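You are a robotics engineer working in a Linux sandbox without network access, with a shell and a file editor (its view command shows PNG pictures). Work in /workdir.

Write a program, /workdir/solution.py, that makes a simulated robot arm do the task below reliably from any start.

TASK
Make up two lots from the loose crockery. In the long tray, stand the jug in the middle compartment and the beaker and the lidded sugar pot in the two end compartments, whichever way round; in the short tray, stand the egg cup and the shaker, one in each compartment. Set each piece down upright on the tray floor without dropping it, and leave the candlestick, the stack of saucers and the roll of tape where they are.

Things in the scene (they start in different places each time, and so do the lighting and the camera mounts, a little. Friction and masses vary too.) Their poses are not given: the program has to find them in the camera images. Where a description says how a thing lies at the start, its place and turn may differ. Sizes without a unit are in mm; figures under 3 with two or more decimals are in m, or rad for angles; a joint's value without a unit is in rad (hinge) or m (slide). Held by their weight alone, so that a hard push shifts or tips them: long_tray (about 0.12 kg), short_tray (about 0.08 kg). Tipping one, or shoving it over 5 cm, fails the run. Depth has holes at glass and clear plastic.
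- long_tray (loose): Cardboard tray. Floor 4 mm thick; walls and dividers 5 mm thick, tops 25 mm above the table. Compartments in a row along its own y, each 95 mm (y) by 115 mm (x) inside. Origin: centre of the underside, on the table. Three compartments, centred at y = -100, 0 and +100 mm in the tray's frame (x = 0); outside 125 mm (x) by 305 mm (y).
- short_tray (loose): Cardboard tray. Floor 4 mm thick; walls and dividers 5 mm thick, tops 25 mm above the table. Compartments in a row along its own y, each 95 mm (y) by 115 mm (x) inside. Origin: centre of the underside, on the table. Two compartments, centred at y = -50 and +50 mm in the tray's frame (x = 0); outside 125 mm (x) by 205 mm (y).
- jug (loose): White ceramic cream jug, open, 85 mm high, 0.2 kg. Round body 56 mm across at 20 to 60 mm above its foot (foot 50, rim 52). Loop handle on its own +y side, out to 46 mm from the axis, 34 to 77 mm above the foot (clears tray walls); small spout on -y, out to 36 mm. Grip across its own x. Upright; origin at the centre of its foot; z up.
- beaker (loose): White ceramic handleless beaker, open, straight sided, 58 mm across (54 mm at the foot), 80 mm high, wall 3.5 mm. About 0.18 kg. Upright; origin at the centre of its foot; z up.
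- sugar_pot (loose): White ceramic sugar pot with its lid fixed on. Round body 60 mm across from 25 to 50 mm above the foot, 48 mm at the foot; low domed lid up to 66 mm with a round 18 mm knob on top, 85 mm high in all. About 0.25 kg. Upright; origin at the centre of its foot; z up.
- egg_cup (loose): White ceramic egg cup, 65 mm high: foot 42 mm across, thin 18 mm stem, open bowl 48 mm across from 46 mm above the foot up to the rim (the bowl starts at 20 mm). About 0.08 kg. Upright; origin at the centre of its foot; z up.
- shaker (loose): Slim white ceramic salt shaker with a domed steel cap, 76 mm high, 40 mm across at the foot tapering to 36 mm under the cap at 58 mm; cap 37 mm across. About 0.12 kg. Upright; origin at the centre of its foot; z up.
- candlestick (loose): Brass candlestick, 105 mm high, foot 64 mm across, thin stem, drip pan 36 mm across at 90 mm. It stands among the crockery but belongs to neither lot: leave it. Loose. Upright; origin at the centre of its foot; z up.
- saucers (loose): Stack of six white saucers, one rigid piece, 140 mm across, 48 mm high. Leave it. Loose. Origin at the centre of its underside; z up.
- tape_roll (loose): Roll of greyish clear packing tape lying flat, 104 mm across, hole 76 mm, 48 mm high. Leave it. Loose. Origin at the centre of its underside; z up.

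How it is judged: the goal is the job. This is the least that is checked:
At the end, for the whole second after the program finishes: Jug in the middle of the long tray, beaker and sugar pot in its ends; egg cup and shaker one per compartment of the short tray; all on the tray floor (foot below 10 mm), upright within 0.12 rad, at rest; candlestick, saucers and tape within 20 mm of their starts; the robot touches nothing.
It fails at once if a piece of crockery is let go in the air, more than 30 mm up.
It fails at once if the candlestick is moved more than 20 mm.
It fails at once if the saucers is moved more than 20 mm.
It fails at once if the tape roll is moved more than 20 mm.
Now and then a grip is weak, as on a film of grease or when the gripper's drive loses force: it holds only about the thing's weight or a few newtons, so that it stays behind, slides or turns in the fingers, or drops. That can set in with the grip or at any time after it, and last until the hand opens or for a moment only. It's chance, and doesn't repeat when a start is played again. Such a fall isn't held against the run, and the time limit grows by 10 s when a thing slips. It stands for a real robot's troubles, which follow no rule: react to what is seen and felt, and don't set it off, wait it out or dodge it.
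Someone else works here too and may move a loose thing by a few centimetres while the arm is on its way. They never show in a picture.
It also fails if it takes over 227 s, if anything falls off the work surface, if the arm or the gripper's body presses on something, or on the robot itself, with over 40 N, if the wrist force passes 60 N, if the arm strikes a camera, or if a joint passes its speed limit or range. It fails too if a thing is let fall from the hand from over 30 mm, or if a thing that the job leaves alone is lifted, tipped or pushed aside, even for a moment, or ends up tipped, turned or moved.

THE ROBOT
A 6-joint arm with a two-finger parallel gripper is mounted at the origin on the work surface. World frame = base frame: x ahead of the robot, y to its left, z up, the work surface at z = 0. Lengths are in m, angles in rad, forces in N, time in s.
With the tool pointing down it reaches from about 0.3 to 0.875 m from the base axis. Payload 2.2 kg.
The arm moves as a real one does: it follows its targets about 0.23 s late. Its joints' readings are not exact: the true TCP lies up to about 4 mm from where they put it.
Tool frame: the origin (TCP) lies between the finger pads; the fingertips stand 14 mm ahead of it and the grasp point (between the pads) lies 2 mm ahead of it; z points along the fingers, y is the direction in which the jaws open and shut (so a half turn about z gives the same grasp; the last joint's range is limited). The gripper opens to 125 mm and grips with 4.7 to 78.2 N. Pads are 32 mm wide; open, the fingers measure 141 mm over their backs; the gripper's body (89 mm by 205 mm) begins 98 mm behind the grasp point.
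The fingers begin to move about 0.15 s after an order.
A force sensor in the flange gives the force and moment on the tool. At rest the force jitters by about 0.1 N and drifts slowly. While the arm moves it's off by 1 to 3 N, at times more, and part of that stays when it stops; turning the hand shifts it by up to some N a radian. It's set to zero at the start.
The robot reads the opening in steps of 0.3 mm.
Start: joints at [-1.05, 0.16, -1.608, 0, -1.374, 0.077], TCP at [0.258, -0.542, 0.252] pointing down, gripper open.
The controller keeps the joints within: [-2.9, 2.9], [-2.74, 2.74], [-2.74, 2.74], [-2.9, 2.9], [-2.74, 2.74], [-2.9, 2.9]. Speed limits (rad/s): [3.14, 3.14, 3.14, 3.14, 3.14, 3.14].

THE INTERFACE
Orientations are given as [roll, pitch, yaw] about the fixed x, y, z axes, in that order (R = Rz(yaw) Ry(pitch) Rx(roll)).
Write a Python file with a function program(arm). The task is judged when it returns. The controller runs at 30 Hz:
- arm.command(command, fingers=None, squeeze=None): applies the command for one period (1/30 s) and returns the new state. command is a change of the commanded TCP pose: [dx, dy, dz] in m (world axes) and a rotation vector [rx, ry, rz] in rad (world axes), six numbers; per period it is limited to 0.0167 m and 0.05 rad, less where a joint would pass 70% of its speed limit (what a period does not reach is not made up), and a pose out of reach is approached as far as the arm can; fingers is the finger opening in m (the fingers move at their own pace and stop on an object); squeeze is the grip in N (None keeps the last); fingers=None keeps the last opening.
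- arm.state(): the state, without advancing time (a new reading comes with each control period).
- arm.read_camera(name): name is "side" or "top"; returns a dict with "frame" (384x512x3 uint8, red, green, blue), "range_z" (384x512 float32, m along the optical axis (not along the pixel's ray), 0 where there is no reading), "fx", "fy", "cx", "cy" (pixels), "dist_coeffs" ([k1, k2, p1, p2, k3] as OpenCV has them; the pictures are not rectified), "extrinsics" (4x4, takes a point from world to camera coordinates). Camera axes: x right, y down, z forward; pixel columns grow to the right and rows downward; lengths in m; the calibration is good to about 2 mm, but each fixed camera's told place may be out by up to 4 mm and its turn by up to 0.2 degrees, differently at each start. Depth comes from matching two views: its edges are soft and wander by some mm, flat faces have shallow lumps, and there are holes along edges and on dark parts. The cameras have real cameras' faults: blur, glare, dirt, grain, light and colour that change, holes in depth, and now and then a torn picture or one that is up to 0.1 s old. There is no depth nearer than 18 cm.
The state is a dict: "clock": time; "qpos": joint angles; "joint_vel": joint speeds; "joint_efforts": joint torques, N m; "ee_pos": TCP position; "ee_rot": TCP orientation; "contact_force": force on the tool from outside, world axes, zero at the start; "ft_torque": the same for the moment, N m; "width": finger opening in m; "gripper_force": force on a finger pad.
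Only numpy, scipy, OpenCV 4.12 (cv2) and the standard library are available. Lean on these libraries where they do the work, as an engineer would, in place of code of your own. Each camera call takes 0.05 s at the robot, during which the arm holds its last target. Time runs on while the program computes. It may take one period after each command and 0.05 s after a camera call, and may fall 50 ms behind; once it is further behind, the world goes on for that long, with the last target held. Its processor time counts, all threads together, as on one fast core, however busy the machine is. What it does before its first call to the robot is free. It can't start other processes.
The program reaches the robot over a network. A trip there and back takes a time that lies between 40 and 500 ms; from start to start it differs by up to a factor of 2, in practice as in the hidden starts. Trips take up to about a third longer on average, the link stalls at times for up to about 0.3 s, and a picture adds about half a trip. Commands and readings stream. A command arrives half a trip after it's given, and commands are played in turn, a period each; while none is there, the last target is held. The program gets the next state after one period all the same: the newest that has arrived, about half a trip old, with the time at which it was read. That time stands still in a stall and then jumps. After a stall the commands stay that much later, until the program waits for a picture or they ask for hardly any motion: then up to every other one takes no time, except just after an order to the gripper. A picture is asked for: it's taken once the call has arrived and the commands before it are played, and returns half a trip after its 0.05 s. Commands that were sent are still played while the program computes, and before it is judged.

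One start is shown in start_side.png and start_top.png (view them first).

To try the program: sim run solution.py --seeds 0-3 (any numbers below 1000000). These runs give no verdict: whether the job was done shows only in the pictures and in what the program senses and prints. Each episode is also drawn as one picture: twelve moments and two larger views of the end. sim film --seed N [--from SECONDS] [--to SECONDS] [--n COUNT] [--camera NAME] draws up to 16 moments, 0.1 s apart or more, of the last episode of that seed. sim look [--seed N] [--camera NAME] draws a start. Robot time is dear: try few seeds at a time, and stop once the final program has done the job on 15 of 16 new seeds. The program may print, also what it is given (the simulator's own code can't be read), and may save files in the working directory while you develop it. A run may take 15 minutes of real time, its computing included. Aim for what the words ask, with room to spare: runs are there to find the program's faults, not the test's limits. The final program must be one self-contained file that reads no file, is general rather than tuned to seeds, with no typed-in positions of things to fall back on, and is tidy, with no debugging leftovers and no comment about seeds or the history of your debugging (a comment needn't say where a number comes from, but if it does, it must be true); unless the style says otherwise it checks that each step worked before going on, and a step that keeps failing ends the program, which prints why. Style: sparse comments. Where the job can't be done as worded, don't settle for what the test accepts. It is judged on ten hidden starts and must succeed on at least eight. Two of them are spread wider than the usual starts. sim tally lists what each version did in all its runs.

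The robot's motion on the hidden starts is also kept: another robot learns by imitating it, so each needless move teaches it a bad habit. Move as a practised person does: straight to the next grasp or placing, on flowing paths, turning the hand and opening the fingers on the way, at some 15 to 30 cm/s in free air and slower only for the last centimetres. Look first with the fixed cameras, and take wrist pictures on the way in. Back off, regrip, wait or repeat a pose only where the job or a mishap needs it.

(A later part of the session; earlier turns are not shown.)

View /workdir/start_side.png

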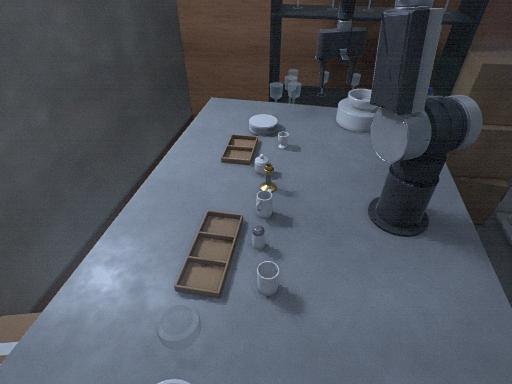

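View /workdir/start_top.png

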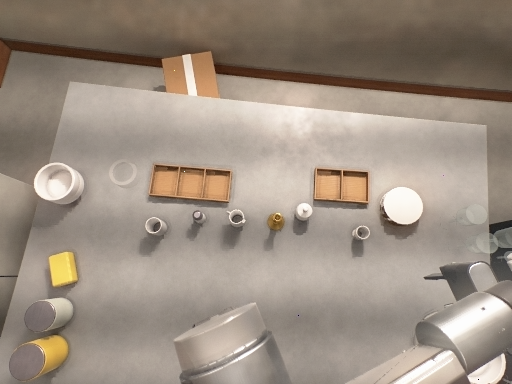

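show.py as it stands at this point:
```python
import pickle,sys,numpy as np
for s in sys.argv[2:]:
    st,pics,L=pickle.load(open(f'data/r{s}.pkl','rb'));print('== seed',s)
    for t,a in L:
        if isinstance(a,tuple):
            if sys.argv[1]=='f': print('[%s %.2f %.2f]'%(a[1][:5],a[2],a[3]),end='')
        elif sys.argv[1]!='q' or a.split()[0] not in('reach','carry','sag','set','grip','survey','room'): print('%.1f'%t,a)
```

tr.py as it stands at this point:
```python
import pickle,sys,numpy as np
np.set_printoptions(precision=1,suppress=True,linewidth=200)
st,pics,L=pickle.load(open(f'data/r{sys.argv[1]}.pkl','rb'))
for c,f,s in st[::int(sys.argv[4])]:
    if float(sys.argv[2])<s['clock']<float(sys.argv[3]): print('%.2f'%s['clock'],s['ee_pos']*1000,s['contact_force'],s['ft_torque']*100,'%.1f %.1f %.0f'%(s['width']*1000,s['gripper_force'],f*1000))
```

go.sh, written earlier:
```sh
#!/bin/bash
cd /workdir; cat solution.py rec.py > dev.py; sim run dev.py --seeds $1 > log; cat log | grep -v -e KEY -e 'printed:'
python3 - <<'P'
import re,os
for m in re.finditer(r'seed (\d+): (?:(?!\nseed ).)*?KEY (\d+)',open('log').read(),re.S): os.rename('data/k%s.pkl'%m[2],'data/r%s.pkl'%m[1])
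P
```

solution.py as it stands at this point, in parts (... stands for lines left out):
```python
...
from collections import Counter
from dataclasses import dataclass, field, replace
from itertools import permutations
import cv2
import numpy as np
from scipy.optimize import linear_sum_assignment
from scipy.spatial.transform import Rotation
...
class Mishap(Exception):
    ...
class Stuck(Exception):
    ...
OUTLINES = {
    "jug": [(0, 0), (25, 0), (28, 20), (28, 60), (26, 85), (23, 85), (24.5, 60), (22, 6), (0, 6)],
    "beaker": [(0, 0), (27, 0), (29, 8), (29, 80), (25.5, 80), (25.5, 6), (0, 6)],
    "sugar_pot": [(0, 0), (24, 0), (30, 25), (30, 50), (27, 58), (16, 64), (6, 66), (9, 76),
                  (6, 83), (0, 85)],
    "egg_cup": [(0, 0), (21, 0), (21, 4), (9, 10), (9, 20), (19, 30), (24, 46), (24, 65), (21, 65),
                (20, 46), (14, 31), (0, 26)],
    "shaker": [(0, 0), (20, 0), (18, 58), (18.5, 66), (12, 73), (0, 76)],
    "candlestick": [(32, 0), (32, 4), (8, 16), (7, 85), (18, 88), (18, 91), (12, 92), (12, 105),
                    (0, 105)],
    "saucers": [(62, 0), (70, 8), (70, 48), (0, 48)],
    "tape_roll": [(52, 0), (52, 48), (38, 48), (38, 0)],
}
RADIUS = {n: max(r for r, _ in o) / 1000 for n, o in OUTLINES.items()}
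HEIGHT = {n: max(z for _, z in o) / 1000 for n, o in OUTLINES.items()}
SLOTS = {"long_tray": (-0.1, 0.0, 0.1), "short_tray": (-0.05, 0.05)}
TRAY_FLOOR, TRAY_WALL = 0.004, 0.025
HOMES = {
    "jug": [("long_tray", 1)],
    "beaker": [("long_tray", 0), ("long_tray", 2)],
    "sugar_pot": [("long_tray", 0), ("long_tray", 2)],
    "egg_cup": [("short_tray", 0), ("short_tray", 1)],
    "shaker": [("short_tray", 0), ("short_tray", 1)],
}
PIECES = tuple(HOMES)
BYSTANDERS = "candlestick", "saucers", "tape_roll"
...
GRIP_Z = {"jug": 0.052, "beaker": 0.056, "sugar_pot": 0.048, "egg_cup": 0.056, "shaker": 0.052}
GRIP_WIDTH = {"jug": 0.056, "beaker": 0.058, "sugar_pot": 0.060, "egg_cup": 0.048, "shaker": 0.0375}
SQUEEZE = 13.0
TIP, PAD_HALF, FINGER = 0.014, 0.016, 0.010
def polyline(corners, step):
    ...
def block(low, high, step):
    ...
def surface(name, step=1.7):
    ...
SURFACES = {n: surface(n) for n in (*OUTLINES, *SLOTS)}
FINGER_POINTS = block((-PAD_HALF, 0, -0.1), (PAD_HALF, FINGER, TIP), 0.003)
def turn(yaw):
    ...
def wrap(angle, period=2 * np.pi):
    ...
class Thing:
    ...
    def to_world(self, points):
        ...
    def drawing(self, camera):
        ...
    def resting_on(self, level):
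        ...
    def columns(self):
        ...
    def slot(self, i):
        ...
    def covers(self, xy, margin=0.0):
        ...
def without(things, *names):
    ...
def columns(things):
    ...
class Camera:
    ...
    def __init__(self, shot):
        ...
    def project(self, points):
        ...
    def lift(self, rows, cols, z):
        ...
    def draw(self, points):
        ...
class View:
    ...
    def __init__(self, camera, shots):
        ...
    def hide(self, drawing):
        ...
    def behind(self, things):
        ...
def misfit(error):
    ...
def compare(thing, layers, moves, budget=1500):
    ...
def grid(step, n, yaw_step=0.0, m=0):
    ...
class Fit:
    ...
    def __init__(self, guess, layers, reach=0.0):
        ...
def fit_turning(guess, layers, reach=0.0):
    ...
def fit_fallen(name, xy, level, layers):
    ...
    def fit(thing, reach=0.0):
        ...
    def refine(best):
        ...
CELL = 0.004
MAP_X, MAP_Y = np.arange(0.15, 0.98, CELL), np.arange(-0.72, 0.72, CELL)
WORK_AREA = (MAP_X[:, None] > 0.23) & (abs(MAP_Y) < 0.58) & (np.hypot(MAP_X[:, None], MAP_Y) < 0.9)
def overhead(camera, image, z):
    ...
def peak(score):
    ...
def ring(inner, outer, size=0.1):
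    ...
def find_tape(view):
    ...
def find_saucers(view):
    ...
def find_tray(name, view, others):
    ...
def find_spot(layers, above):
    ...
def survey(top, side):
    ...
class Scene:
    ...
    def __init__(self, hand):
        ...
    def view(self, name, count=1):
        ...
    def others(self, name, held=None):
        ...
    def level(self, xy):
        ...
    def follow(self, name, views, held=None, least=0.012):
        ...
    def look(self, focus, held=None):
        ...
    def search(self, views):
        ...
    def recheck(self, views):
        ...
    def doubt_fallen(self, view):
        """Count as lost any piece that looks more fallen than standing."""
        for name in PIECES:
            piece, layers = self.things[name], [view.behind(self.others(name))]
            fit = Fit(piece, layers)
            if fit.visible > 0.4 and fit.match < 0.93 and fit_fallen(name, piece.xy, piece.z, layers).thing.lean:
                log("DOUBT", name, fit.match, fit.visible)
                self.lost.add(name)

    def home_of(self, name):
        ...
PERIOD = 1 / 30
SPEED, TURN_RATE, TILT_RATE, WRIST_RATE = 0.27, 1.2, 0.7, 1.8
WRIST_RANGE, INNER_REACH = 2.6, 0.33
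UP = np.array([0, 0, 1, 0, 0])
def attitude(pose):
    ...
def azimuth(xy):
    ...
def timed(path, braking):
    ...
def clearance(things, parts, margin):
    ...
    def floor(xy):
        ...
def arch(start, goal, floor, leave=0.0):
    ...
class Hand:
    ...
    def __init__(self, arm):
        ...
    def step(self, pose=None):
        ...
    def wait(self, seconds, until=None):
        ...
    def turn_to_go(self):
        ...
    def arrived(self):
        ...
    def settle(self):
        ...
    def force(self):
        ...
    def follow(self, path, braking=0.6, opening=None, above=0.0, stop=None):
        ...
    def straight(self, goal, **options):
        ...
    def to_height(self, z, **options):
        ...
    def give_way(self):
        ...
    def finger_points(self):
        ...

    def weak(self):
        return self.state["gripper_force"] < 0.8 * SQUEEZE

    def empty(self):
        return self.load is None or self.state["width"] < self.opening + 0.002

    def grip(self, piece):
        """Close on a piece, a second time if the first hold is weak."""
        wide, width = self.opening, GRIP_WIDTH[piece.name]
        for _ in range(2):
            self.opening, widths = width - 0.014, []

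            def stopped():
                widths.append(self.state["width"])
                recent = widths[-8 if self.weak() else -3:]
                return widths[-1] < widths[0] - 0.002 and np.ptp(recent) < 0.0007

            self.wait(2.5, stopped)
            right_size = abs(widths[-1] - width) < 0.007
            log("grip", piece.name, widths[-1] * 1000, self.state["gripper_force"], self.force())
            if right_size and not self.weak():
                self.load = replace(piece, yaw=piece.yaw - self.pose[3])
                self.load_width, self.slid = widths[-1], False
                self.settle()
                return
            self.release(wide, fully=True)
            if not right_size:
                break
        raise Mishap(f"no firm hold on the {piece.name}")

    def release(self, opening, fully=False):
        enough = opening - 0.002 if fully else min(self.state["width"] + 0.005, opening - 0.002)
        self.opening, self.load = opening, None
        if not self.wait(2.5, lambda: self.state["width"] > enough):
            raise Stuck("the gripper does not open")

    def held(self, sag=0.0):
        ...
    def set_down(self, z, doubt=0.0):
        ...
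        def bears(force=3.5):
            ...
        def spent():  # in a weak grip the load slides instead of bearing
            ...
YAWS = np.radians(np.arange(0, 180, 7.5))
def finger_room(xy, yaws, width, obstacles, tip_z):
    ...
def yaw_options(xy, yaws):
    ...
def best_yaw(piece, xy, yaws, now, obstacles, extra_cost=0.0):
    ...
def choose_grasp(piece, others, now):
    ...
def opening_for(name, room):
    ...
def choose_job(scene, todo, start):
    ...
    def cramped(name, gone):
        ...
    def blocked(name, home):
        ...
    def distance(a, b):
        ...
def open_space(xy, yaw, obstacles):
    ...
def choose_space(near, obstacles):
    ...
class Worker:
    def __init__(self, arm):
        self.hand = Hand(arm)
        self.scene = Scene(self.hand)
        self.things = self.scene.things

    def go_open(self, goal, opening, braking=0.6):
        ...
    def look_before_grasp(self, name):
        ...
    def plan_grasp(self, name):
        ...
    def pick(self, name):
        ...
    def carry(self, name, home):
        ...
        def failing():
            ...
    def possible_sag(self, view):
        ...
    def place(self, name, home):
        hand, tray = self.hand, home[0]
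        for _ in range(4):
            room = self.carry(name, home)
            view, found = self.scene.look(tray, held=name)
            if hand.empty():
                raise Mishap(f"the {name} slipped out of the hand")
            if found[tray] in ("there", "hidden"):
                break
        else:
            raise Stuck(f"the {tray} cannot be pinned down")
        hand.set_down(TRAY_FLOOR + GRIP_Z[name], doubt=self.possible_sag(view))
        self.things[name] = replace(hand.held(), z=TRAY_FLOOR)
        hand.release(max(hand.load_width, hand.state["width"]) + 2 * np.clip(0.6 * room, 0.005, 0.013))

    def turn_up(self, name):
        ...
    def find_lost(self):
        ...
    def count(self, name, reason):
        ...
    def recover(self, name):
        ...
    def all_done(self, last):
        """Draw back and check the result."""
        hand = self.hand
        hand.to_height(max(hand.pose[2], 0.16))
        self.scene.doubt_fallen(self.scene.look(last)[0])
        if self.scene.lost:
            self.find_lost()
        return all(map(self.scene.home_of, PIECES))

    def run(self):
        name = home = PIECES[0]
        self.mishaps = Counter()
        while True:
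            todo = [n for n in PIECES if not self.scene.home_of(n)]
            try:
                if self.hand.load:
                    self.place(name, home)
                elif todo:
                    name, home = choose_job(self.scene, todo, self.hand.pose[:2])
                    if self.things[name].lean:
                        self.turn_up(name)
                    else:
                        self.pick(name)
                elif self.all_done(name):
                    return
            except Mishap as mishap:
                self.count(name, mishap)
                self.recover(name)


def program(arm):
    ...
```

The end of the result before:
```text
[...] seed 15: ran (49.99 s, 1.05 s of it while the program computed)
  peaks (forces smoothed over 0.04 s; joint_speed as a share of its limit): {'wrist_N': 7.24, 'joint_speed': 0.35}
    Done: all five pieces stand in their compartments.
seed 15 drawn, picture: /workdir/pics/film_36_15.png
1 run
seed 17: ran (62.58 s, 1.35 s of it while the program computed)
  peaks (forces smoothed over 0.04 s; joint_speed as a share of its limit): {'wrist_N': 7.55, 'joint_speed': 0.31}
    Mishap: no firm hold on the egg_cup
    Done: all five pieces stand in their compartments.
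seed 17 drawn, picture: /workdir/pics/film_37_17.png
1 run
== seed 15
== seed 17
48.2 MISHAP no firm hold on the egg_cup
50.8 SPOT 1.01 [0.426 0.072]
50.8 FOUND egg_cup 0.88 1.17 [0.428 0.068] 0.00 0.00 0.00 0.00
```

```bash
cd /workdir; python3 - <<'E'
s=open('solution.py').read()
def rep(a,b):
    global s
    assert a in s,a
    s=s.replace(a,b)
rep('''view):
        """Count as lost any piece that looks more fallen than standing."""
        for name in PIECES:
            piece, layers = self.things[name], [view.behind(self.others(name))]
            fit = Fit(piece, layers)
            if fit.visible > 0.4 and fit.match < 0.93 and fit_fallen(name, piece.xy, piece.z, layers).thing.lean:
                log("DOUBT", name, fit.match, fit.visible)
''','''view, names):
        """Count as lost any of these pieces that looks more fallen than standing."""
        for name in names:
            piece = self.things[name]
            fit = fit_fallen(name, piece.xy, piece.z, [view.behind(self.others(name))])
            if fit.thing.lean and fit.visible > 0.3:
                log("DOUBT", name, fit.match, fit.visible)
''')
rep("doubt_fallen(self.scene.look(last)[0])\n","doubt_fallen(self.scene.look(last)[0], self.shaky)\n        self.shaky.clear()\n")
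rep('''        self.things[name] = replace(hand.held(), z=TRAY_FLOOR)
''','''        self.things[name] = replace(hand.held(), z=TRAY_FLOOR)
        if hand.slid or hand.state["ee_pos"][2] > TRAY_FLOOR + GRIP_Z[name] + 0.006:
            self.shaky.add(name)
''')
rep("        self.mishaps = Counter()\n","")
rep("        self.things = self.scene.things\n","        self.things = self.scene.things\n        self.mishaps, self.shaky = Counter(), set()\n")
open('solution.py','w').write(s)
E
python3 show.py a 17 | tail -14; python3 tr.py 17 44 48.5 2
```

```text
47.1 grip egg_cup 68.60 0.00 [-0.954 -2.707  0.808]
48.2 MISHAP no firm hold on the egg_cup
50.8   REFIT sugar_pot 0.81 0.91 0.92 1.64 [-1. -7.] 0.00
50.8   REFIT shaker 0.82 0.89 0.90 1.54 [-2.  4.] 0.00
50.8 SPOT 1.01 [0.426 0.072]
50.8 FOUND egg_cup 0.88 1.17 [0.428 0.068] 0.00 0.00 0.00 0.00
50.8 room egg_cup 0.04
50.8 reach [0.428 0.068 0.122 0.873 0.   ] 0.09
52.1   REFIT shaker 0.76 0.88 0.89 0.65 [-4.  9.] 0.00
54.0 grip egg_cup 45.28 12.82 [-0.992 -2.359  1.267]
54.0 carry egg_cup ('short_tray', 0) 0.87 0.04 [ 0.66  -0.31   0.095  0.873  0.   ]
57.3 sag 0.00 0.64 0.11 False
58.7 set 0.00 -1.00 0.76 3.56
60.8   REFIT egg_cup 0.73 0.87 0.90 0.64 [-4. 14.] 0.00
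44.07 [668.1  81.8 118.4] [-0.6 -2.3  0.3] [ 14.  -11.3  -8.9] 84.7 0.0 92
44.13 [666.   81.4 124.4] [-1.4 -3.   1. ] [11.3 -4.8 -8.5] 84.7 0.0 92
44.17 [664.5  81.3 127.2] [ 1.1 -3.4 -0.2] [ 12.9 -14.6  -8.3] 84.7 0.0 92
44.23 [659.2  81.1 132.6] [ 0.  -3.4  0.8] [ 13.5 -15.2  -6.7] 89.9 0.0 92
44.33 [645.9  80.3 137.7] [-0.6 -3.1  0.7] [ 12.2 -12.6  -7.7] 91.6 0.0 92
44.40 [630.9  79.3 141.4] [-0.3 -1.9  0.4] [ 10.9 -10.9  -6.9] 91.9 0.0 92
44.46 [617.7  78.6 143.9] [-0.4 -0.8 -1. ] [11.6 -7.7 -6.9] 91.9 0.0 92
44.52 [601.7  77.8 146.2] [-0.  -3.2  0.2] [10.9 -6.3 -7.2] 91.9 0.0 92
44.58 [587.   77.  147.7] [-1.3 -1.4 -0.6] [11.7 -3.2 -6.6] 91.9 0.0 92
44.67 [565.4  75.8 148.9] [-1.4 -0.8 -1. ] [12.1 -4.9 -8.2] 91.9 0.0 92
44.73 [547.9  74.8 149.3] [-2.  -1.9 -0.2] [10.6 -3.7 -6.8] 91.9 0.0 92
44.73 [547.9  74.8 149.3] [-2.  -1.9 -0.2] [10.6 -3.7 -6.8] 91.9 0.0 92
45.50 [429.3  67.4 124.6] [-0.8 -2.5  0.3] [ 8.9 -2.9 -7.1] 91.9 0.0 92
45.57 [429.   67.4 124. ] [-0.3 -2.7  0.5] [11.1 -3.8 -6.9] 91.9 0.0 92
45.59 [428.9  67.4 123.8] [-0.8 -2.2  0.3] [10.4 -4.2 -7.7] 91.9 0.0 92
45.63 [428.7  67.4 123.6] [-0.7 -2.5  0.3] [10.4 -3.3 -7.6] 91.9 0.0 92
45.75 [428.3  67.3 123.1] [-0.7 -2.6  0.8] [11.  -2.3 -7.9] 91.9 0.0 92
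45.78 [428.2  67.3 123. ] [-0.7 -2.7  0.9] [10.4 -3.8 -7.6] 91.9 0.0 92
45.84 [428.1  67.3 122.9] [-0.7 -2.6  0.3] [10.6 -4.1 -7.9] 91.9 0.0 92
45.98 [428.2  67.3 122.5] [-0.5 -2.8  0.8] [11.2 -3.3 -8.2] 91.9 0.0 92
46.03 [428.6  67.5 121.7] [-0.3 -3.2  1.9] [10.  -4.3 -7.3] 91.9 0.0 92
46.10 [429.   67.6 118.9] [-1.2 -2.6  1.5] [10.2 -6.5 -7.8] 91.9 0.0 92
46.17 [428.9  67.6 113.6] [-0.1 -1.9  1.9] [10.1 -5.4 -7.8] 91.9 0.0 92
46.23 [428.5  67.5 106.2] [-1.4 -3.2  2.7] [10.6 -5.3 -7.8] 91.9 0.0 92
46.27 [428.2  67.5 102.1] [-1.8 -2.9  2.6] [11.7 -5.7 -8.3] 91.9 0.0 92
46.33 [427.5  67.3  93.7] [-0.6 -2.8  0.7] [10.2 -3.  -7.6] 91.9 0.0 92
46.42 [427.3  67.3  84.2] [-0.8 -1.9  1.3] [11.1 -5.8 -8.3] 91.9 0.0 92
46.48 [427.3  67.3  78.3] [-1.6 -2.3  0.4] [ 9.4 -5.8 -7.8] 91.9 0.0 34
46.54 [427.4  67.3  72.5] [-1.5 -2.9  0.3] [11.1 -4.8 -8.1] 91.9 0.0 34
46.63 [427.5  67.3  66. ] [-1.3 -3.   0.8] [11.9 -5.2 -8.8] 91.9 0.0 34
46.66 [427.6  67.3  64.6] [-1.3 -3.4  0.4] [10.4 -5.8 -7.9] 91.9 0.0 34
46.73 [427.6  67.3  61.5] [-1.1 -2.6  0.1] [10.4 -4.8 -7.8] 91.9 0.0 34
46.83 [427.8  67.4  58.7] [-1.5 -2.8  0.5] [ 9.3 -5.9 -7.8] 91.9 0.0 34
46.91 [428.   67.4  57.6] [-1.2 -2.3 -0.1] [ 9.7 -6.4 -8.1] 91.9 0.0 34
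46.96 [428.   67.4  57.2] [-1.2 -3.4  0.4] [10.9 -5.9 -9.6] 91.9 0.0 34
47.02 [428.1  67.5  56.9] [-1.1 -2.6  0.4] [11.8 -5.6 -8.7] 89.9 0.0 34
47.09 [428.1  67.4  56.7] [-1.1 -2.8  0.6] [11.  -5.5 -8.4] 76.8 0.0 34
47.12 [428.1  67.4  56.7] [-1.  -2.7  0.8] [10.8 -5.3 -8.3] 68.6 0.0 34
47.12 [428.1  67.4  56.7] [-1.  -2.7  0.8] [10.8 -5.3 -8.3] 68.6 0.0 34
47.12 [428.1  67.4  56.7] [-1.  -2.7  0.8] [10.8 -5.3 -8.3] 68.6 0.0 34
47.12 [428.1  67.4  56.7] [-1.  -2.7  0.8] [10.8 -5.3 -8.3] 68.6 0.0 34
47.37 [428.1  67.5  56.5] [-1.  -2.6  1.4] [17.3  0.7 -8.5] 45.3 12.9 92
47.48 [428.1  67.5  56.5] [-1.1 -2.5  2.1] [17.5  0.3 -7.9] 45.3 12.8 92
47.55 [428.1  67.5  56.5] [-1.1 -2.4  2.3] [18.5  1.2 -9. ] 45.3 12.8 92
47.61 [428.1  67.5  56.5] [-1.  -2.6  2.5] [19.9  1.2 -9.3] 45.3 12.8 92
47.65 [428.1  67.4  56.5] [-0.8 -2.7  3.2] [19.7 -0.6 -8.4] 45.3 12.8 92
47.73 [428.1  67.4  56.5] [-0.7 -2.4  3.6] [20.  -1.3 -8.1] 45.3 12.8 92
47.79 [428.1  67.4  56.5] [-0.9 -2.5  3.5] [20.  -2.1 -8.6] 45.3 12.8 92
47.89 [428.1  67.4  56.5] [-0.5 -2.6  3.8] [20.2 -3.  -8.7] 45.3 12.8 92
47.92 [428.1  67.4  56.5] [-0.7 -2.8  2.9] [15.8 -5.5 -9.2] 45.6 3.3 92
47.98 [427.3  67.3  55.8] [-1.  -2.8  0.5] [ 9.8 -1.7 -7.9] 56.3 0.0 92
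48.10 [427.1  67.2  55.5] [-0.7 -2.3  0.6] [10.3 -4.4 -6.3] 84.7 0.0 92
48.17 [427.   67.2  55.5] [-0.9 -2.4  0.6] [ 9.4 -4.4 -8. ] 90.2 0.0 92
48.24 [427.   67.1  55.5] [-0.5 -2.3  0.6] [10.3 -4.2 -7.4] 91.6 0.0 92
48.27 [427.   67.2  55.5] [-0.9 -2.5  0.5] [10.4 -5.  -7.4] 91.9 0.0 92
48.32 [427.1  67.2  55.5] [-0.7 -2.5  0.6] [10.4 -5.9 -7.6] 91.9 0.0 92
48.38 [427.   67.1  55.5] [-1.1 -2.4  0.4] [ 9.5 -5.  -8.2] 91.9 0.0 92
48.45 [427.   67.2  55.5] [-0.9 -2.6  0.9] [10.4 -5.5 -7.8] 91.9 0.0 92
```

```bash
cd /workdir; python3 - <<'E'
s=open('solution.py').read()
def sub(a,b,new):
    global s
    i=s.index(a); j=s.index(b,i) if b else len(s)
    s=s[:i]+new+s[j:]
sub("    def grip(self","    def release(",'''    def close(self, opening):
        """Close until the fingers stop; readings repeated in a stall of the link do not count."""
        self.opening, readings = opening, {}

        def stopped():
            readings[self.state["clock"]] = self.state["width"]
            widths = list(readings.values())
            return widths[-1] < widths[0] - 0.002 and np.ptp(widths[-8 if self.weak() else -3:]) < 0.0007

        self.wait(2.5, stopped)
        return self.state["width"]

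    def grip(self, piece):
        """Take hold of a piece, a second time if the first hold is weak."""
        wide, expected = self.opening, GRIP_WIDTH[piece.name]
        for _ in range(2):
            width = self.close(expected - 0.014)
            right_size = abs(width - expected) < 0.007
            log("grip", piece.name, width * 1000, self.state["gripper_force"], self.force())
            if right_size and not self.weak():
                self.load = replace(piece, yaw=piece.yaw - self.pose[3])
                self.load_width, self.slid = width, False
                self.settle()
                return
            self.release(wide, fully=True)
            if not right_size:
                break
        raise Mishap(f"no firm hold on the {piece.name}")

''')
open('work.py','w').write(s)
E
sed -i 's/cat solution.py/cat work.py/' go.sh; grep -v '^ *log(' work.py > solution.py; sed -n '/^class Scene/,$p' solution.py; awk 'length>112' solution.py
```

```text
class Scene:
    """Where everything is, kept up to date from the fixed cameras."""

    def __init__(self, hand):
        self.hand, self.lost = hand, set()
        shots = {"top": [], "side": []}
        for good_match, good_margin in ((0.6, 1.0), (0.5, 0.5), (0.3, 0.0)):
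            for name in ("top", "side", "top"):
                shots[name].append(hand.arm.read_camera(name))
            self.cameras = {n: Camera(s[0]) for n, s in shots.items()}
            self.things, match, margin = survey(*(View(self.cameras[n], s) for n, s in shots.items()))
            if match > good_match and margin >= good_margin:
                return
        raise Stuck("the things on the table could not all be found")

    def view(self, name, count=1):
        view = View(self.cameras[name], [self.hand.arm.read_camera(name) for _ in range(count)])
        view.hide(view.camera.draw(self.hand.finger_points()))
        return view

    def others(self, name, held=None):
        return without(self.things, name, held, *self.lost)

    def level(self, xy):
        return TRAY_FLOOR * any(self.things[tray].covers(xy) for tray in SLOTS)

    def follow(self, name, views, held=None, least=0.012):
        """Check a thing against the views and follow any shift over the least; says what became of it."""
        thing, tray = self.things[name], name in SLOTS
        layers = [v.behind(self.others(name, held)) for v in views]
        gain, match, visible = compare(thing, layers, grid(0.004, 2), 700)
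        best, good = np.argmax(gain), 0.5 if tray else 0.73
        if visible[0] < 0.25:
            return "lost" if name in self.lost else "hidden"
        result = "there" if match[best] > good or name in BYSTANDERS else "lost"
        if match[best] < good or match[best] > match[0] + 0.06:
            fit = Fit(Fit(thing, layers, 0.056 if match[best] < 0.85 else 0.016).thing, layers, 0.008)
            shifted = np.linalg.norm(fit.thing.xy - thing.xy) > least or abs(fit.thing.yaw - thing.yaw) > 0.08
            if shifted or result == "lost":
                turned = fit_turning(fit.thing, layers)
                fit = turned if turned.gain > 1.04 * fit.gain else fit
                if fit.match > good and fit.visible > 0.35:
                    self.things[name] = fit.thing
                    result = "moved" if fit.match > good + 0.1 and fit.visible > 0.5 else "unsure"
        (self.lost.add if result == "lost" else self.lost.discard)(name)
        return result

    def look(self, focus, held=None):
        """Look from the side, and from above too if the thing in focus is not seen. Returns view and results."""
        views, found = [], {n: "hidden" for n in (focus, *self.things) if n not in (held, "tape_roll")}
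        for camera in ("side", "top"):
            views.append(self.view(camera))
            if held:
                views[-1].hide(self.hand.held().drawing(views[-1].camera))
            for name in found:
                if found[name] in ("hidden", "lost"):
                    found[name] = self.follow(name, views, held, 0.008 if name == focus else 0.012)
            if found[focus] not in ("hidden", "lost"):
                break
        return views[0], found

    def search(self, views):
        """Look all over the table for the lost pieces, however they lie."""
        while missing := sorted(self.lost & set(PIECES)):
            layers = [v.behind(self.others(None)) for v in views]
            amount, xy = find_spot(layers, 0.022)
            if amount < 0.25:
                return
            fit = max((fit_fallen(n, xy, self.level(xy), layers) for n in missing), key=lambda f: f.gain)
            plain = fit.thing.lean == 0 and fit.match > 0.85 and fit.visible > 0.5
            if not plain and (fit.match < 0.65 or Fit(fit.thing, layers[:1]).visible < 0.55):
                return
            self.things[fit.thing.name] = fit.thing
            self.lost.remove(fit.thing.name)

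    def recheck(self, views):
        """Check everything, and search for what is lost."""
        for name in (*PIECES, "candlestick", "saucers"):
            if name not in self.lost:
                self.follow(name, views)
        self.search(views)
        for tray in SLOTS:
            self.follow(tray, views)
        self.search(views)

    def doubt_fallen(self, view, names):
        """Count as lost any of these pieces that looks more fallen than standing."""
        for name in names:
            piece = self.things[name]
            fit = fit_fallen(name, piece.xy, piece.z, [view.behind(self.others(name))])
            if fit.thing.lean and fit.visible > 0.3:
                self.lost.add(name)

    def home_of(self, name):
        """The compartment that a piece stands in, if it is one meant for it."""
        piece = self.things[name]
        for tray, i in HOMES[name]:
            offset = turn(-self.things[tray].yaw) @ (piece.xy - self.things[tray].slot(i))
            if not piece.lean and abs(offset[0]) < 0.045 and abs(offset[1]) < 0.035:
                return tray, i
        return None


# ---------------------------------------------------------------- moving

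# A pose is (x, y, z, yaw, tilt): the hand points down, then leans about the jaws' axis towards the yaw.
PERIOD = 1 / 30
SPEED, TURN_RATE, TILT_RATE, WRIST_RATE = 0.27, 1.2, 0.7, 1.8
WRIST_RANGE, INNER_REACH = 2.6, 0.33
UP = np.array([0, 0, 1, 0, 0])


def attitude(pose):
    return Rotation.from_euler("xyz", [np.pi, pose[4], pose[3]])


def azimuth(xy):
    return np.arctan2(xy[1], xy[0])


def timed(path, braking):
    """Resample a path to one pose a period, from rest to rest."""
    change = np.diff(path, axis=0)
    length = np.linalg.norm(change * [1, 1, 1, 0.05, 0.1], axis=1)
    keep = length > 1e-7
    if keep.sum() < 2:
        return path[-1:]
    path, change, length = path[np.r_[True, keep]], change[keep], length[keep]
    wrist = np.diff(azimuth(path.T)) - change[:, 3]
    limit = length / np.maximum.reduce([length / SPEED, abs(change[:, 3]) / TURN_RATE,
                                        abs(change[:, 4]) / TILT_RATE, (abs(wrist) + 1.5 * abs(change[:, 4])) / WRIST_RATE])
    bend = np.linalg.norm(np.diff(change[:, :3] / length[:, None], axis=0), axis=1)
    bend /= (length[1:] + length[:-1]) / 2
    speed = np.r_[0, np.minimum.reduce([limit[1:], limit[:-1], np.maximum(bend, 1e-6) ** -0.5]), 0]
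    for i in range(len(length)):
        speed[i + 1] = min(speed[i + 1], np.sqrt(speed[i] ** 2 + 2 * 0.6 * length[i]))
    for i in reversed(range(len(length))):
        speed[i] = min(speed[i], np.sqrt(speed[i + 1] ** 2 + 2 * braking * length[i]))
    times = np.r_[0, np.cumsum(2 * length / (speed[1:] + speed[:-1]))]
    ticks = np.linspace(0, times[-1], int(times[-1] / PERIOD) + 2)[1:]
    return np.stack([np.interp(ticks, times, column) for column in path.T], 1)


def clearance(things, parts, margin):
    """A function giving the lowest safe TCP height at places; parts are (radius, depth below the TCP)."""
    obstacles = columns(things)

    def floor(xy):
        gap = np.linalg.norm(np.reshape(xy, (-1, 1, 2)) - obstacles[:, :2], axis=2) - obstacles[:, 2]
        return np.max([np.where(gap < radius + margin, obstacles[:, 3], 0).max(1) + depth + 0.022
                       for radius, depth in parts], axis=0)

    return floor


def arch(start, goal, floor, leave=0.0):
    """Straight up to at least the height leave, a low curve above floor(xy), and straight down to the goal."""
    t = np.linspace(0, 1, 120)
    hump, swing = 3 * t * (1 - t), np.sin(np.pi * t) ** 2
    first = start + UP * max(0, leave - start[2], floor(start[:2])[0] - start[2])
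    last = goal + UP * max(0, floor(goal[:2])[0] - goal[2])
    while True:
        curve = first + np.outer(t * t * (3 - 2 * t), last - first)
        radius = np.linalg.norm(curve[:, :2], axis=1)
        outward = np.max((min(INNER_REACH, radius[0], radius[-1]) - radius[1:-1]) / swing[1:-1], initial=0)
        curve[:, :2] *= (1 + outward * swing / radius)[:, None]
        rise = (floor(curve[:, :2]) - curve[:, 2])[1:-1] / hump[1:-1]
        if rise.max() < 0.1:
            break
        # Something tall stands near one end, so go straight for longer there.
        (first if np.argmax(rise) < len(rise) / 2 else last)[2] += 0.01
    curve[:, 2] += max(rise.max(), min(0.03, 0.15 * np.linalg.norm(goal[:2] - start[:2]))) * hump
    return np.vstack([np.linspace(start, first, 25), curve, np.linspace(last, goal, 25)])


class Hand:
    """The arm and gripper."""

    def __init__(self, arm):
        self.arm, self.state = arm, arm.state()
        self.pose = np.array([*self.state["ee_pos"], self.state["ee_rot"][2], 0.0])
        self.opening = self.state["width"]
        self.load, self.load_width, self.slid = None, 0.0, False

    def step(self, pose=None):
        pose = self.pose if pose is None else pose
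        spin = (attitude(pose) * attitude(self.pose).inv()).as_rotvec()
        self.state = self.arm.command([*(pose - self.pose)[:3], *spin], fingers=self.opening, squeeze=SQUEEZE)
        self.pose = np.array(pose)
        if self.load and (self.weak() or abs(self.state["width"] - self.load_width) > 0.002):
            self.slid = True

    def wait(self, seconds, until=None):
        for _ in range(round(seconds / PERIOD)):
            self.step()
            if until and until():
                return True
        return False

    def turn_to_go(self):
        return (attitude(self.pose) * Rotation.from_euler("xyz", self.state["ee_rot"]).inv()).as_rotvec()

    def arrived(self):
        return (np.linalg.norm(self.state["ee_pos"] - self.pose[:3]) < 0.003
                and np.linalg.norm(self.turn_to_go()) < 0.03)

    def settle(self):
        """Come to rest. The controller drops what it cannot keep up with, so allow for any shortfall."""
        if not self.wait(1.6, self.arrived):
            self.pose[:3] = self.state["ee_pos"]
            spin = self.turn_to_go()
            steps = int(np.linalg.norm(spin) / (TILT_RATE * PERIOD)) + 1
            for _ in range(steps):
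                self.state = self.arm.command([0, 0, 0, *(spin / steps)])

    def force(self):
        return np.array(self.state["contact_force"])

    def follow(self, path, braking=0.6, opening=None, above=0.0, stop=None):
        """Run along a path, changing the opening once above a height; False if stop() cut it short."""
        rest, start = self.force(), self.pose
        poses = timed(path, braking)
        cue = min(np.argmax(poses[:, 2] >= above) + 4, len(poses) - 1)  # the arm lags more than the fingers
        for i, pose in enumerate(poses):
            if opening and i == cue:
                self.opening = opening
            self.step(pose)
            if stop and stop():
                return False
            # Turning the hand shifts the force sensor's zero.
            if np.linalg.norm(self.force() - rest) > 13 + 7 * abs(pose - start)[3:].sum():
                self.give_way()
                raise Mishap("the hand met something on its way")
        return True

    def straight(self, goal, **options):
        return self.follow(np.linspace(self.pose, goal, 40), **options)

    def to_height(self, z, **options):
        return self.straight(self.pose + UP * (z - self.pose[2]), **options)

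    def give_way(self):
        """Bring the target back to where the arm was stopped."""
        goal = np.r_[self.state["ee_pos"], self.pose[3:]]
        for pose in np.linspace(self.pose, goal, int(np.linalg.norm(goal - self.pose) / 0.012) + 2)[1:]:
            self.step(pose)

    def finger_points(self):
        self.state = self.arm.state()
        one = FINGER_POINTS + [0, self.state["width"] / 2, 0]
        rot = Rotation.from_euler("xyz", self.state["ee_rot"]).as_matrix()
        return np.float32(np.vstack([one, one * [1, -1, 1]]) @ rot.T + self.state["ee_pos"])

    def weak(self):
        return self.state["gripper_force"] < 0.8 * SQUEEZE

    def empty(self):
        return self.load is None or self.state["width"] < self.opening + 0.002

    def close(self, opening):
        """Close until the fingers stop; readings repeated in a stall of the link do not count."""
        self.opening, readings = opening, {}

        def stopped():
            readings[self.state["clock"]] = self.state["width"]
            widths = list(readings.values())
            return widths[-1] < widths[0] - 0.002 and np.ptp(widths[-8 if self.weak() else -3:]) < 0.0007

        self.wait(2.5, stopped)
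        return self.state["width"]

    def grip(self, piece):
        """Take hold of a piece, a second time if the first hold is weak."""
        wide, expected = self.opening, GRIP_WIDTH[piece.name]
        for _ in range(2):
            width = self.close(expected - 0.014)
            right_size = abs(width - expected) < 0.007
            if right_size and not self.weak():
                self.load = replace(piece, yaw=piece.yaw - self.pose[3])
                self.load_width, self.slid = width, False
                self.settle()
                return
            self.release(wide, fully=True)
            if not right_size:
                break
        raise Mishap(f"no firm hold on the {piece.name}")

    def release(self, opening, fully=False):
        enough = opening - 0.002 if fully else min(self.state["width"] + 0.005, opening - 0.002)
        self.opening, self.load = opening, None
        if not self.wait(2.5, lambda: self.state["width"] > enough):
            raise Stuck("the gripper does not open")

    def held(self, sag=0.0):
        """The piece held upright, where it should be now."""
        tcp = self.state["ee_pos"]
        return Thing(self.load.name, np.array(tcp[:2]), self.state["ee_rot"][2] + self.load.yaw,
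                     tcp[2] - GRIP_Z[self.load.name] - sag)

    def set_down(self, z, doubt=0.0):
        """Lower the load until it bears; it should at TCP height z, or up to doubt higher."""
        hanging = self.force()[2]

        def bears(force=3.5):
            return self.force()[2] - hanging > force or self.empty()

        def spent():  # in a weak grip the load slides instead of bearing
            return self.pose[2] < z - (0.0005 if self.weak() else 0.005)

        if self.to_height(min(z - 0.001 + doubt, self.pose[2]), braking=0.2, stop=lambda: bears(7)):
            self.wait(1.5, lambda: bears() or self.state["ee_pos"][2] < self.pose[2] + 0.0012)
            while not bears() and not spent():
                self.step(self.pose - UP * PERIOD * (0.009 if doubt else 0.004))
            if not bears():
                self.wait(0.6, lambda: bears() or self.state["ee_pos"][2] < self.pose[2] + 0.0012)
        if self.empty() or self.state["ee_pos"][2] > self.pose[2] + 0.003:
            self.give_way()
        if self.empty():
            raise Mishap(f"the {self.load.name} slipped out of the hand")


# ---------------------------------------------------------------- choosing

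YAWS = np.radians(np.arange(0, 180, 7.5))
< truncated lines 325-356 >
...yaw_options(piece.xy, wrap(now, np.pi) + YAWS), 0.0
    if piece.name == "jug":
        yaws = yaw_options(piece.xy, wrap(piece.yaw, np.pi) + np.pi / 2 + np.radians(np.arange(-30, 31, 5)))
        skew = 1.5 * abs(wrap(yaws - piece.yaw - np.pi / 2, np.pi))
    return best_yaw(piece, piece.xy, yaws, now, columns(others), skew)


def opening_for(name, room):
    if room < 0.002:
        raise Stuck(f"there is no room for the fingers round the {name}")
    return GRIP_WIDTH[name] + 2 * np.clip(0.6 * room + 0.002, 0.007, 0.022)


def choose_job(scene, todo, start):
    """The first piece and compartment of the shortest round that gives the fingers room."""
    things = scene.things
    taken = [scene.home_of(n) for n in PIECES if n not in todo]
    free = sorted({h for n in todo for h in HOMES[n]} - set(taken))
    spots = {(tray, i): things[tray].slot(i) for tray, i in free}
    cramp = {}

    def cramped(name, gone):
        gone = frozenset(n for n in gone if np.linalg.norm(things[n].xy - things[name].xy) < 0.15)
        if (name, gone) not in cramp:
            room = choose_grasp(things[name], without(things, name, *gone), 0.0)[1]
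            cramp[name, gone] = 40 * max(0.02 - room, 0)
        return cramp[name, gone]

    def blocked(name, home):
        return any(distance(things[n].xy, spots[home]) < 0.066 + 0.03 * bool(things[n].lean)
                   for n in todo if n != name)

    def distance(a, b):
        return float(np.hypot(a[0] - b[0], a[1] - b[1]))

    layouts = [dict(zip(todo, homes)) for homes in permutations(free, len(todo))
               if all(h in HOMES[n] for n, h in zip(todo, homes))]
    rounds = []
    for order in permutations(todo):
        # Standing a fallen piece up takes space, so it is left until the table is emptier.
        penalty = sum(cramped(n, order[:i]) - i * bool(things[n].lean) for i, n in enumerate(order))
        for layout in layouts:
            stops = [start, *(xy for n in order for xy in (things[n].xy, spots[layout[n]]))]
            rounds.append((penalty + sum(map(distance, stops, stops[1:])), order[0], layout[order[0]]))
    for _, name, home in sorted(rounds):
        if things[name].lean or not blocked(name, home):
            return name, home
    raise Stuck("the compartments still needed are blocked")


def open_space(xy, yaw, obstacles):
    """How much space the hand has to spare when it swings over xy, leaning either way along the yaw."""
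    along, across = abs((obstacles[:, :2] - xy) @ turn(yaw)).T
    tall = obstacles[:, 3] > 0.03
    gap = np.hypot(np.maximum(along - np.where(tall, 0.17, 0.05), 0),
                   np.maximum(across - np.where(tall, 0.105, 0.06), 0))
    return np.min(gap - obstacles[:, 2])


def choose_space(near, obstacles):
    """The nearest place on the table with space to swing the hand sideways."""
    places = [r * turn(a)[:, 0] for r in np.arange(0.36, 0.63, 0.02) for a in np.arange(-0.8, 0.81, 0.04)]
    spare = np.array([open_space(xy, azimuth(xy) + np.pi / 2, obstacles) for xy in places])
    if spare.max() < 0.005:
        raise Stuck("there is no space to stand the fallen piece up")
    cost = np.linalg.norm(places - near, axis=1) + 30 * np.maximum(0.035 - spare, 0)
    return places[np.argmin(cost)]


# ---------------------------------------------------------------- the job

class Worker:
    def __init__(self, arm):
        self.hand = Hand(arm)
        self.scene = Scene(self.hand)
        self.things = self.scene.things
        self.mishaps, self.shaky = Counter(), set()

    def go_open(self, goal, opening, braking=0.6):
        """Move the empty hand, setting the opening on the way."""
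        hand = self.hand
        parts = [(max(opening, hand.opening) / 2 + FINGER + 0.003, TIP)]
        if hand.pose[4] or goal[4]:
            parts.append((0.15, 0.0))
        floor = clearance(self.things.values(), parts, 0.04)
        hand.follow(arch(hand.pose, goal, floor), braking, opening, above=floor(hand.pose[:2])[0] - 0.002)

    def look_before_grasp(self, name):
        """What has become of the piece and its neighbours."""
        found = self.scene.look(name)[1]
        near = [n for n in found if n == name or np.linalg.norm(self.things[n].xy - self.hand.pose[:2]) < 0.13]
        for n in near:
            if found[n] == "lost":
                raise Mishap(f"the {n} is not where it was")
        return {found[n] for n in near}

    def plan_grasp(self, name):
        piece = self.things[name]
        yaw, room = choose_grasp(piece, without(self.things, name), self.hand.pose[3])
        return np.array([*piece.xy, piece.z + GRIP_Z[name], yaw, 0]), opening_for(name, room)

    def pick(self, name):
        hand = self.hand
        for _ in range(3):
            grasp, opening = self.plan_grasp(name)
            # A finger on the side camera's side has to stay above its line of sight.
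            sight = self.scene.cameras["side"].pos - grasp[:3]
            extra = 0.05 * np.sin(grasp[3] - azimuth(sight)) ** 2 * sight[2] / np.hypot(*sight[:2])
            floor = clearance(self.things.values(), [(opening / 2 + FINGER, TIP)], 0.04)
            hover = max(floor(grasp[:2])[0], self.things[name].z + HEIGHT[name] + TIP + 0.02 + extra)
            self.go_open(grasp + UP * (hover - grasp[2]), opening)
            news = self.look_before_grasp(name)
            if "unsure" not in news:
                break
        else:
            raise Mishap(f"the things round the {name} cannot be pinned down")
        if "moved" in news:
            self.go_open(*self.plan_grasp(name), braking=0.25)
        else:
            hand.to_height(grasp[2], braking=0.25)
        hand.wait(0.15)
        hand.grip(self.things[name])

    def carry(self, name, home):
        """Bring the held piece over its compartment. Returns the room there for the fingers."""
        hand, piece = self.hand, self.things[name]
        xy, others = self.things[home[0]].slot(home[1]), without(self.things, name)
        yaw, room = best_yaw(replace(piece, z=TRAY_FLOOR), xy, yaw_options(xy, wrap(hand.pose[3], np.pi) + YAWS),
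                             hand.pose[3], columns(others))
        floor = clearance(others, [(0.046 if name == "jug" else RADIUS[name], GRIP_Z[name]),
                                   (GRIP_WIDTH[name] / 2 + FINGER + 0.003, TIP)], 0.02)
        # The fingers rise past the piece's top before they move aside, in case it stays behind.
        leave = piece.z + HEIGHT[name] + TIP + 0.004
        goal = np.array([*xy, TRAY_WALL + 0.014 + GRIP_Z[name], yaw, 0])

        def failing():
            return hand.empty() or hand.weak() and np.linalg.norm(hand.pose[:2] - piece.xy) < 0.001

        while not hand.follow(arch(hand.pose, goal, floor, leave), stop=failing):
            hand.settle()
            if hand.empty():
                raise Mishap(f"the {name} slipped out of the hand")
            self.count(name, f"the hold on the {name} went weak")
            z = piece.z + GRIP_Z[name]
            hand.set_down(z, doubt=min(hand.pose[2] - z, 0.02))
            hand.release(hand.load_width + 0.016, fully=True)
            hand.to_height(z, braking=0.25)
            hand.grip(piece)
        return room

    def possible_sag(self, view):
        """How far the held piece may have slid down in the fingers, going by sight and feel."""
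        hand = self.hand
        view.weight = view.valid * (1 - cv2.dilate(np.uint8(view.z > 0.18), np.ones((5, 5), np.uint8)))
        view.hide(view.camera.draw(hand.finger_points()))
        layers = [view.behind(self.scene.others(hand.load.name))]
        sags = np.arange(-0.008, 0.025, 0.008)
        tries = [np.ravel(compare(hand.held(sag), layers, np.zeros((1, 3)), 800)) for sag in sags]
        (_, match, visible), sag = max(zip(tries, sags), key=lambda t: t[0][0])
        if visible < 0.25 or match < 0.8:
            return 0.024 * hand.slid
        return sag + 0.014 if hand.slid or sag > 0.004 else 0.0

    def place(self, name, home):
        hand, tray = self.hand, home[0]
        for _ in range(4):
            room = self.carry(name, home)
            view, found = self.scene.look(tray, held=name)
            if hand.empty():
                raise Mishap(f"the {name} slipped out of the hand")
            if found[tray] in ("there", "hidden"):
                break
        else:
            raise Stuck(f"the {tray} cannot be pinned down")
        hand.set_down(TRAY_FLOOR + GRIP_Z[name], doubt=self.possible_sag(view))
        self.things[name] = replace(hand.held(), z=TRAY_FLOOR)
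        if hand.slid or hand.state["ee_pos"][2] > TRAY_FLOOR + GRIP_Z[name] + 0.006:
            self.shaky.add(name)
        hand.release(max(hand.load_width, hand.state["width"]) + 2 * np.clip(0.6 * room, 0.005, 0.013))

    def turn_up(self, name):
        """Stand a fallen piece up in open space.

        A lying piece needs a quarter turn, from the hand leaning one way to the hand leaning the other.
        The arm can only do that sideways, so the piece may first have to be laid down in line.
        """
        hand, piece, others = self.hand, self.things[name], without(self.things, name)
        obstacles, along = columns(others), GRIP_Z[name] - 0.004
        point = piece.to_world([0, 0, along])
        xy, lying = point[:2], piece.lean > np.radians(50)
        in_line = (lying and 0.34 < np.linalg.norm(xy) < 0.65 and abs(azimuth(xy)) < 0.85
                   and abs(np.cos(piece.heading - azimuth(xy))) < 0.4
                   and open_space(xy, piece.heading, obstacles) > 0)
        yaws = yaw_options(xy, np.array([wrap(piece.heading, np.pi)]))
        yaw = min(yaws, key=lambda a: abs(a - azimuth(xy)) + 0.3 * abs(a - hand.pose[3]))
        sign = np.sign(np.cos(yaw - piece.heading))
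        tilt, lean = (np.pi / 4, 0.0) if in_line else (0.0, np.pi / 2 * lying)

        near_wall = any(self.things[tray].covers(xy, 0.05) for tray in SLOTS)
        lowest = (0.012 if name == "jug" else 0.006) + TIP * np.cos(tilt) + PAD_HALF * np.sin(tilt)
        z = max(point[2] + 0.004, lowest, (TRAY_WALL + 0.004 + TIP) * near_wall)
        room = finger_room(xy, np.array([yaw]), GRIP_WIDTH[name], obstacles, max(z - TIP, TRAY_WALL + 0.007))[0]
        grasp = np.array([*xy, z, yaw, sign * tilt])
        self.go_open(grasp + UP * (0.135 - z), opening_for(name, room))
        if self.look_before_grasp(name) & {"moved", "unsure"}:
            raise Mishap(f"the fallen {name} has moved")
        hand.to_height(z, braking=0.1)
        hand.wait(0.2)
        hand.grip(piece)

        swing = lean - piece.lean
        if not in_line:
            xy = choose_space(xy, obstacles)
            yaw = min(azimuth(xy) + np.array([-1, 1]) * np.pi / 2, key=lambda a: abs(a - yaw))
        goal = np.array([*xy, 0.0, yaw, sign * (tilt + swing)])
        move = attitude(goal) * attitude(grasp).inv()
        offset = move.apply(piece.to_world([0, 0, HEIGHT[name] / 2]) - grasp[:3])
        after = Thing(name, xy + offset[:2], piece.yaw, 0.0, lean, yaw + np.pi * (sign < 0)).resting_on(0.0)
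        if not lean:
            after = replace(after, yaw=after.yaw + after.heading, heading=0.0)
        z = after.z + HEIGHT[name] / 2 - offset[2]
        floor = clearance(others, [(0.07, 0.065)], 0.02)
        self.scene.lost.add(name)
        if not hand.follow(arch(hand.pose, goal + UP * (z + 0.02), floor), stop=hand.empty):
            raise Mishap(f"the {name} slipped out of the hand")
        hand.settle()
        hand.set_down(z - 0.004, doubt=0.017)
        hand.release(GRIP_WIDTH[name] + 0.04, fully=True)
        self.things[name] = after
        self.find_lost()

    def find_lost(self):
        """Find what has gone missing, taking the arm out of the cameras' way if need be."""
        hand, scene = self.hand, self.scene
        bearing = azimuth(hand.pose)
        asides = [max(bearing - 0.75, -1.1), min(bearing + 0.75, 1.0)][::1 if bearing > -0.55 else -1]
        for aside in asides if any(self.things[n].lean for n in scene.lost) or hand.pose[4] else [None, *asides]:
            if aside is None:
                hand.to_height(max(hand.pose[2], 0.15))
            else:
                yaw = np.clip(hand.pose[3], aside - 2, aside + 2)
                self.go_open(np.array([*(0.5 * turn(aside)[:, 0]), 0.18, yaw, 0]), hand.opening)
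            hand.settle()
            views = [scene.view("top", 1 if aside is None else 2), scene.view("side")]
            scene.recheck(views)
            if not scene.lost:
                return
        raise Stuck(f"the {' and the '.join(sorted(scene.lost))} cannot be found")

    def count(self, name, reason):
        print(f"Mishap: {reason}")
        self.mishaps[name] += 1
        if self.mishaps[name] > 5:
            raise Stuck(f"too many mishaps with the {name}; the last: {reason}")

    def recover(self, name):
        hand = self.hand
        hand.settle()
        if hand.empty():
            hand.load = None
            self.scene.lost.add(name)
            self.find_lost()
        elif hand.load.lean:
            raise Stuck(f"the way is blocked with the {name} in the hand")
        else:
            hand.to_height(max(hand.pose[2] + 0.02, 0.19))
            self.scene.look("candlestick", held=name)

    def all_done(self, last):
        """Draw back and check the result."""
        hand = self.hand
        hand.to_height(max(hand.pose[2], 0.16))
        self.scene.doubt_fallen(self.scene.look(last)[0], self.shaky)
        self.shaky.clear()
        if self.scene.lost:
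            self.find_lost()
        return all(map(self.scene.home_of, PIECES))

    def run(self):
        name = home = PIECES[0]
        while True:
            todo = [n for n in PIECES if not self.scene.home_of(n)]
            try:
                if self.hand.load:
                    self.place(name, home)
                elif todo:
                    name, home = choose_job(self.scene, todo, self.hand.pose[:2])
                    if self.things[name].lean:
                        self.turn_up(name)
                    else:
                        self.pick(name)
                elif self.all_done(name):
                    return
            except Mishap as mishap:
                self.count(name, mishap)
                self.recover(name)


def program(arm):
    try:
        Worker(arm).run()
        print("Done: all five pieces stand in their compartments.")
    except (Stuck, Mishap) as reason:
        print("Stopped:", reason)
        """Look from the side, and from above too if the thing in focus is not seen. Returns view and results."""
                                        abs(change[:, 4]) / TILT_RATE, (abs(wrist) + 1.5 * abs(change[:, 4])) / WRIST_RATE])
        yaw, room = best_yaw(replace(piece, z=TRAY_FLOOR), xy, yaw_options(xy, wrap(hand.pose[3], np.pi) + YAWS),
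        for aside in asides if any(self.things[n].lean for n in scene.lost) or hand.pose[4] else [None, *asides]:
```

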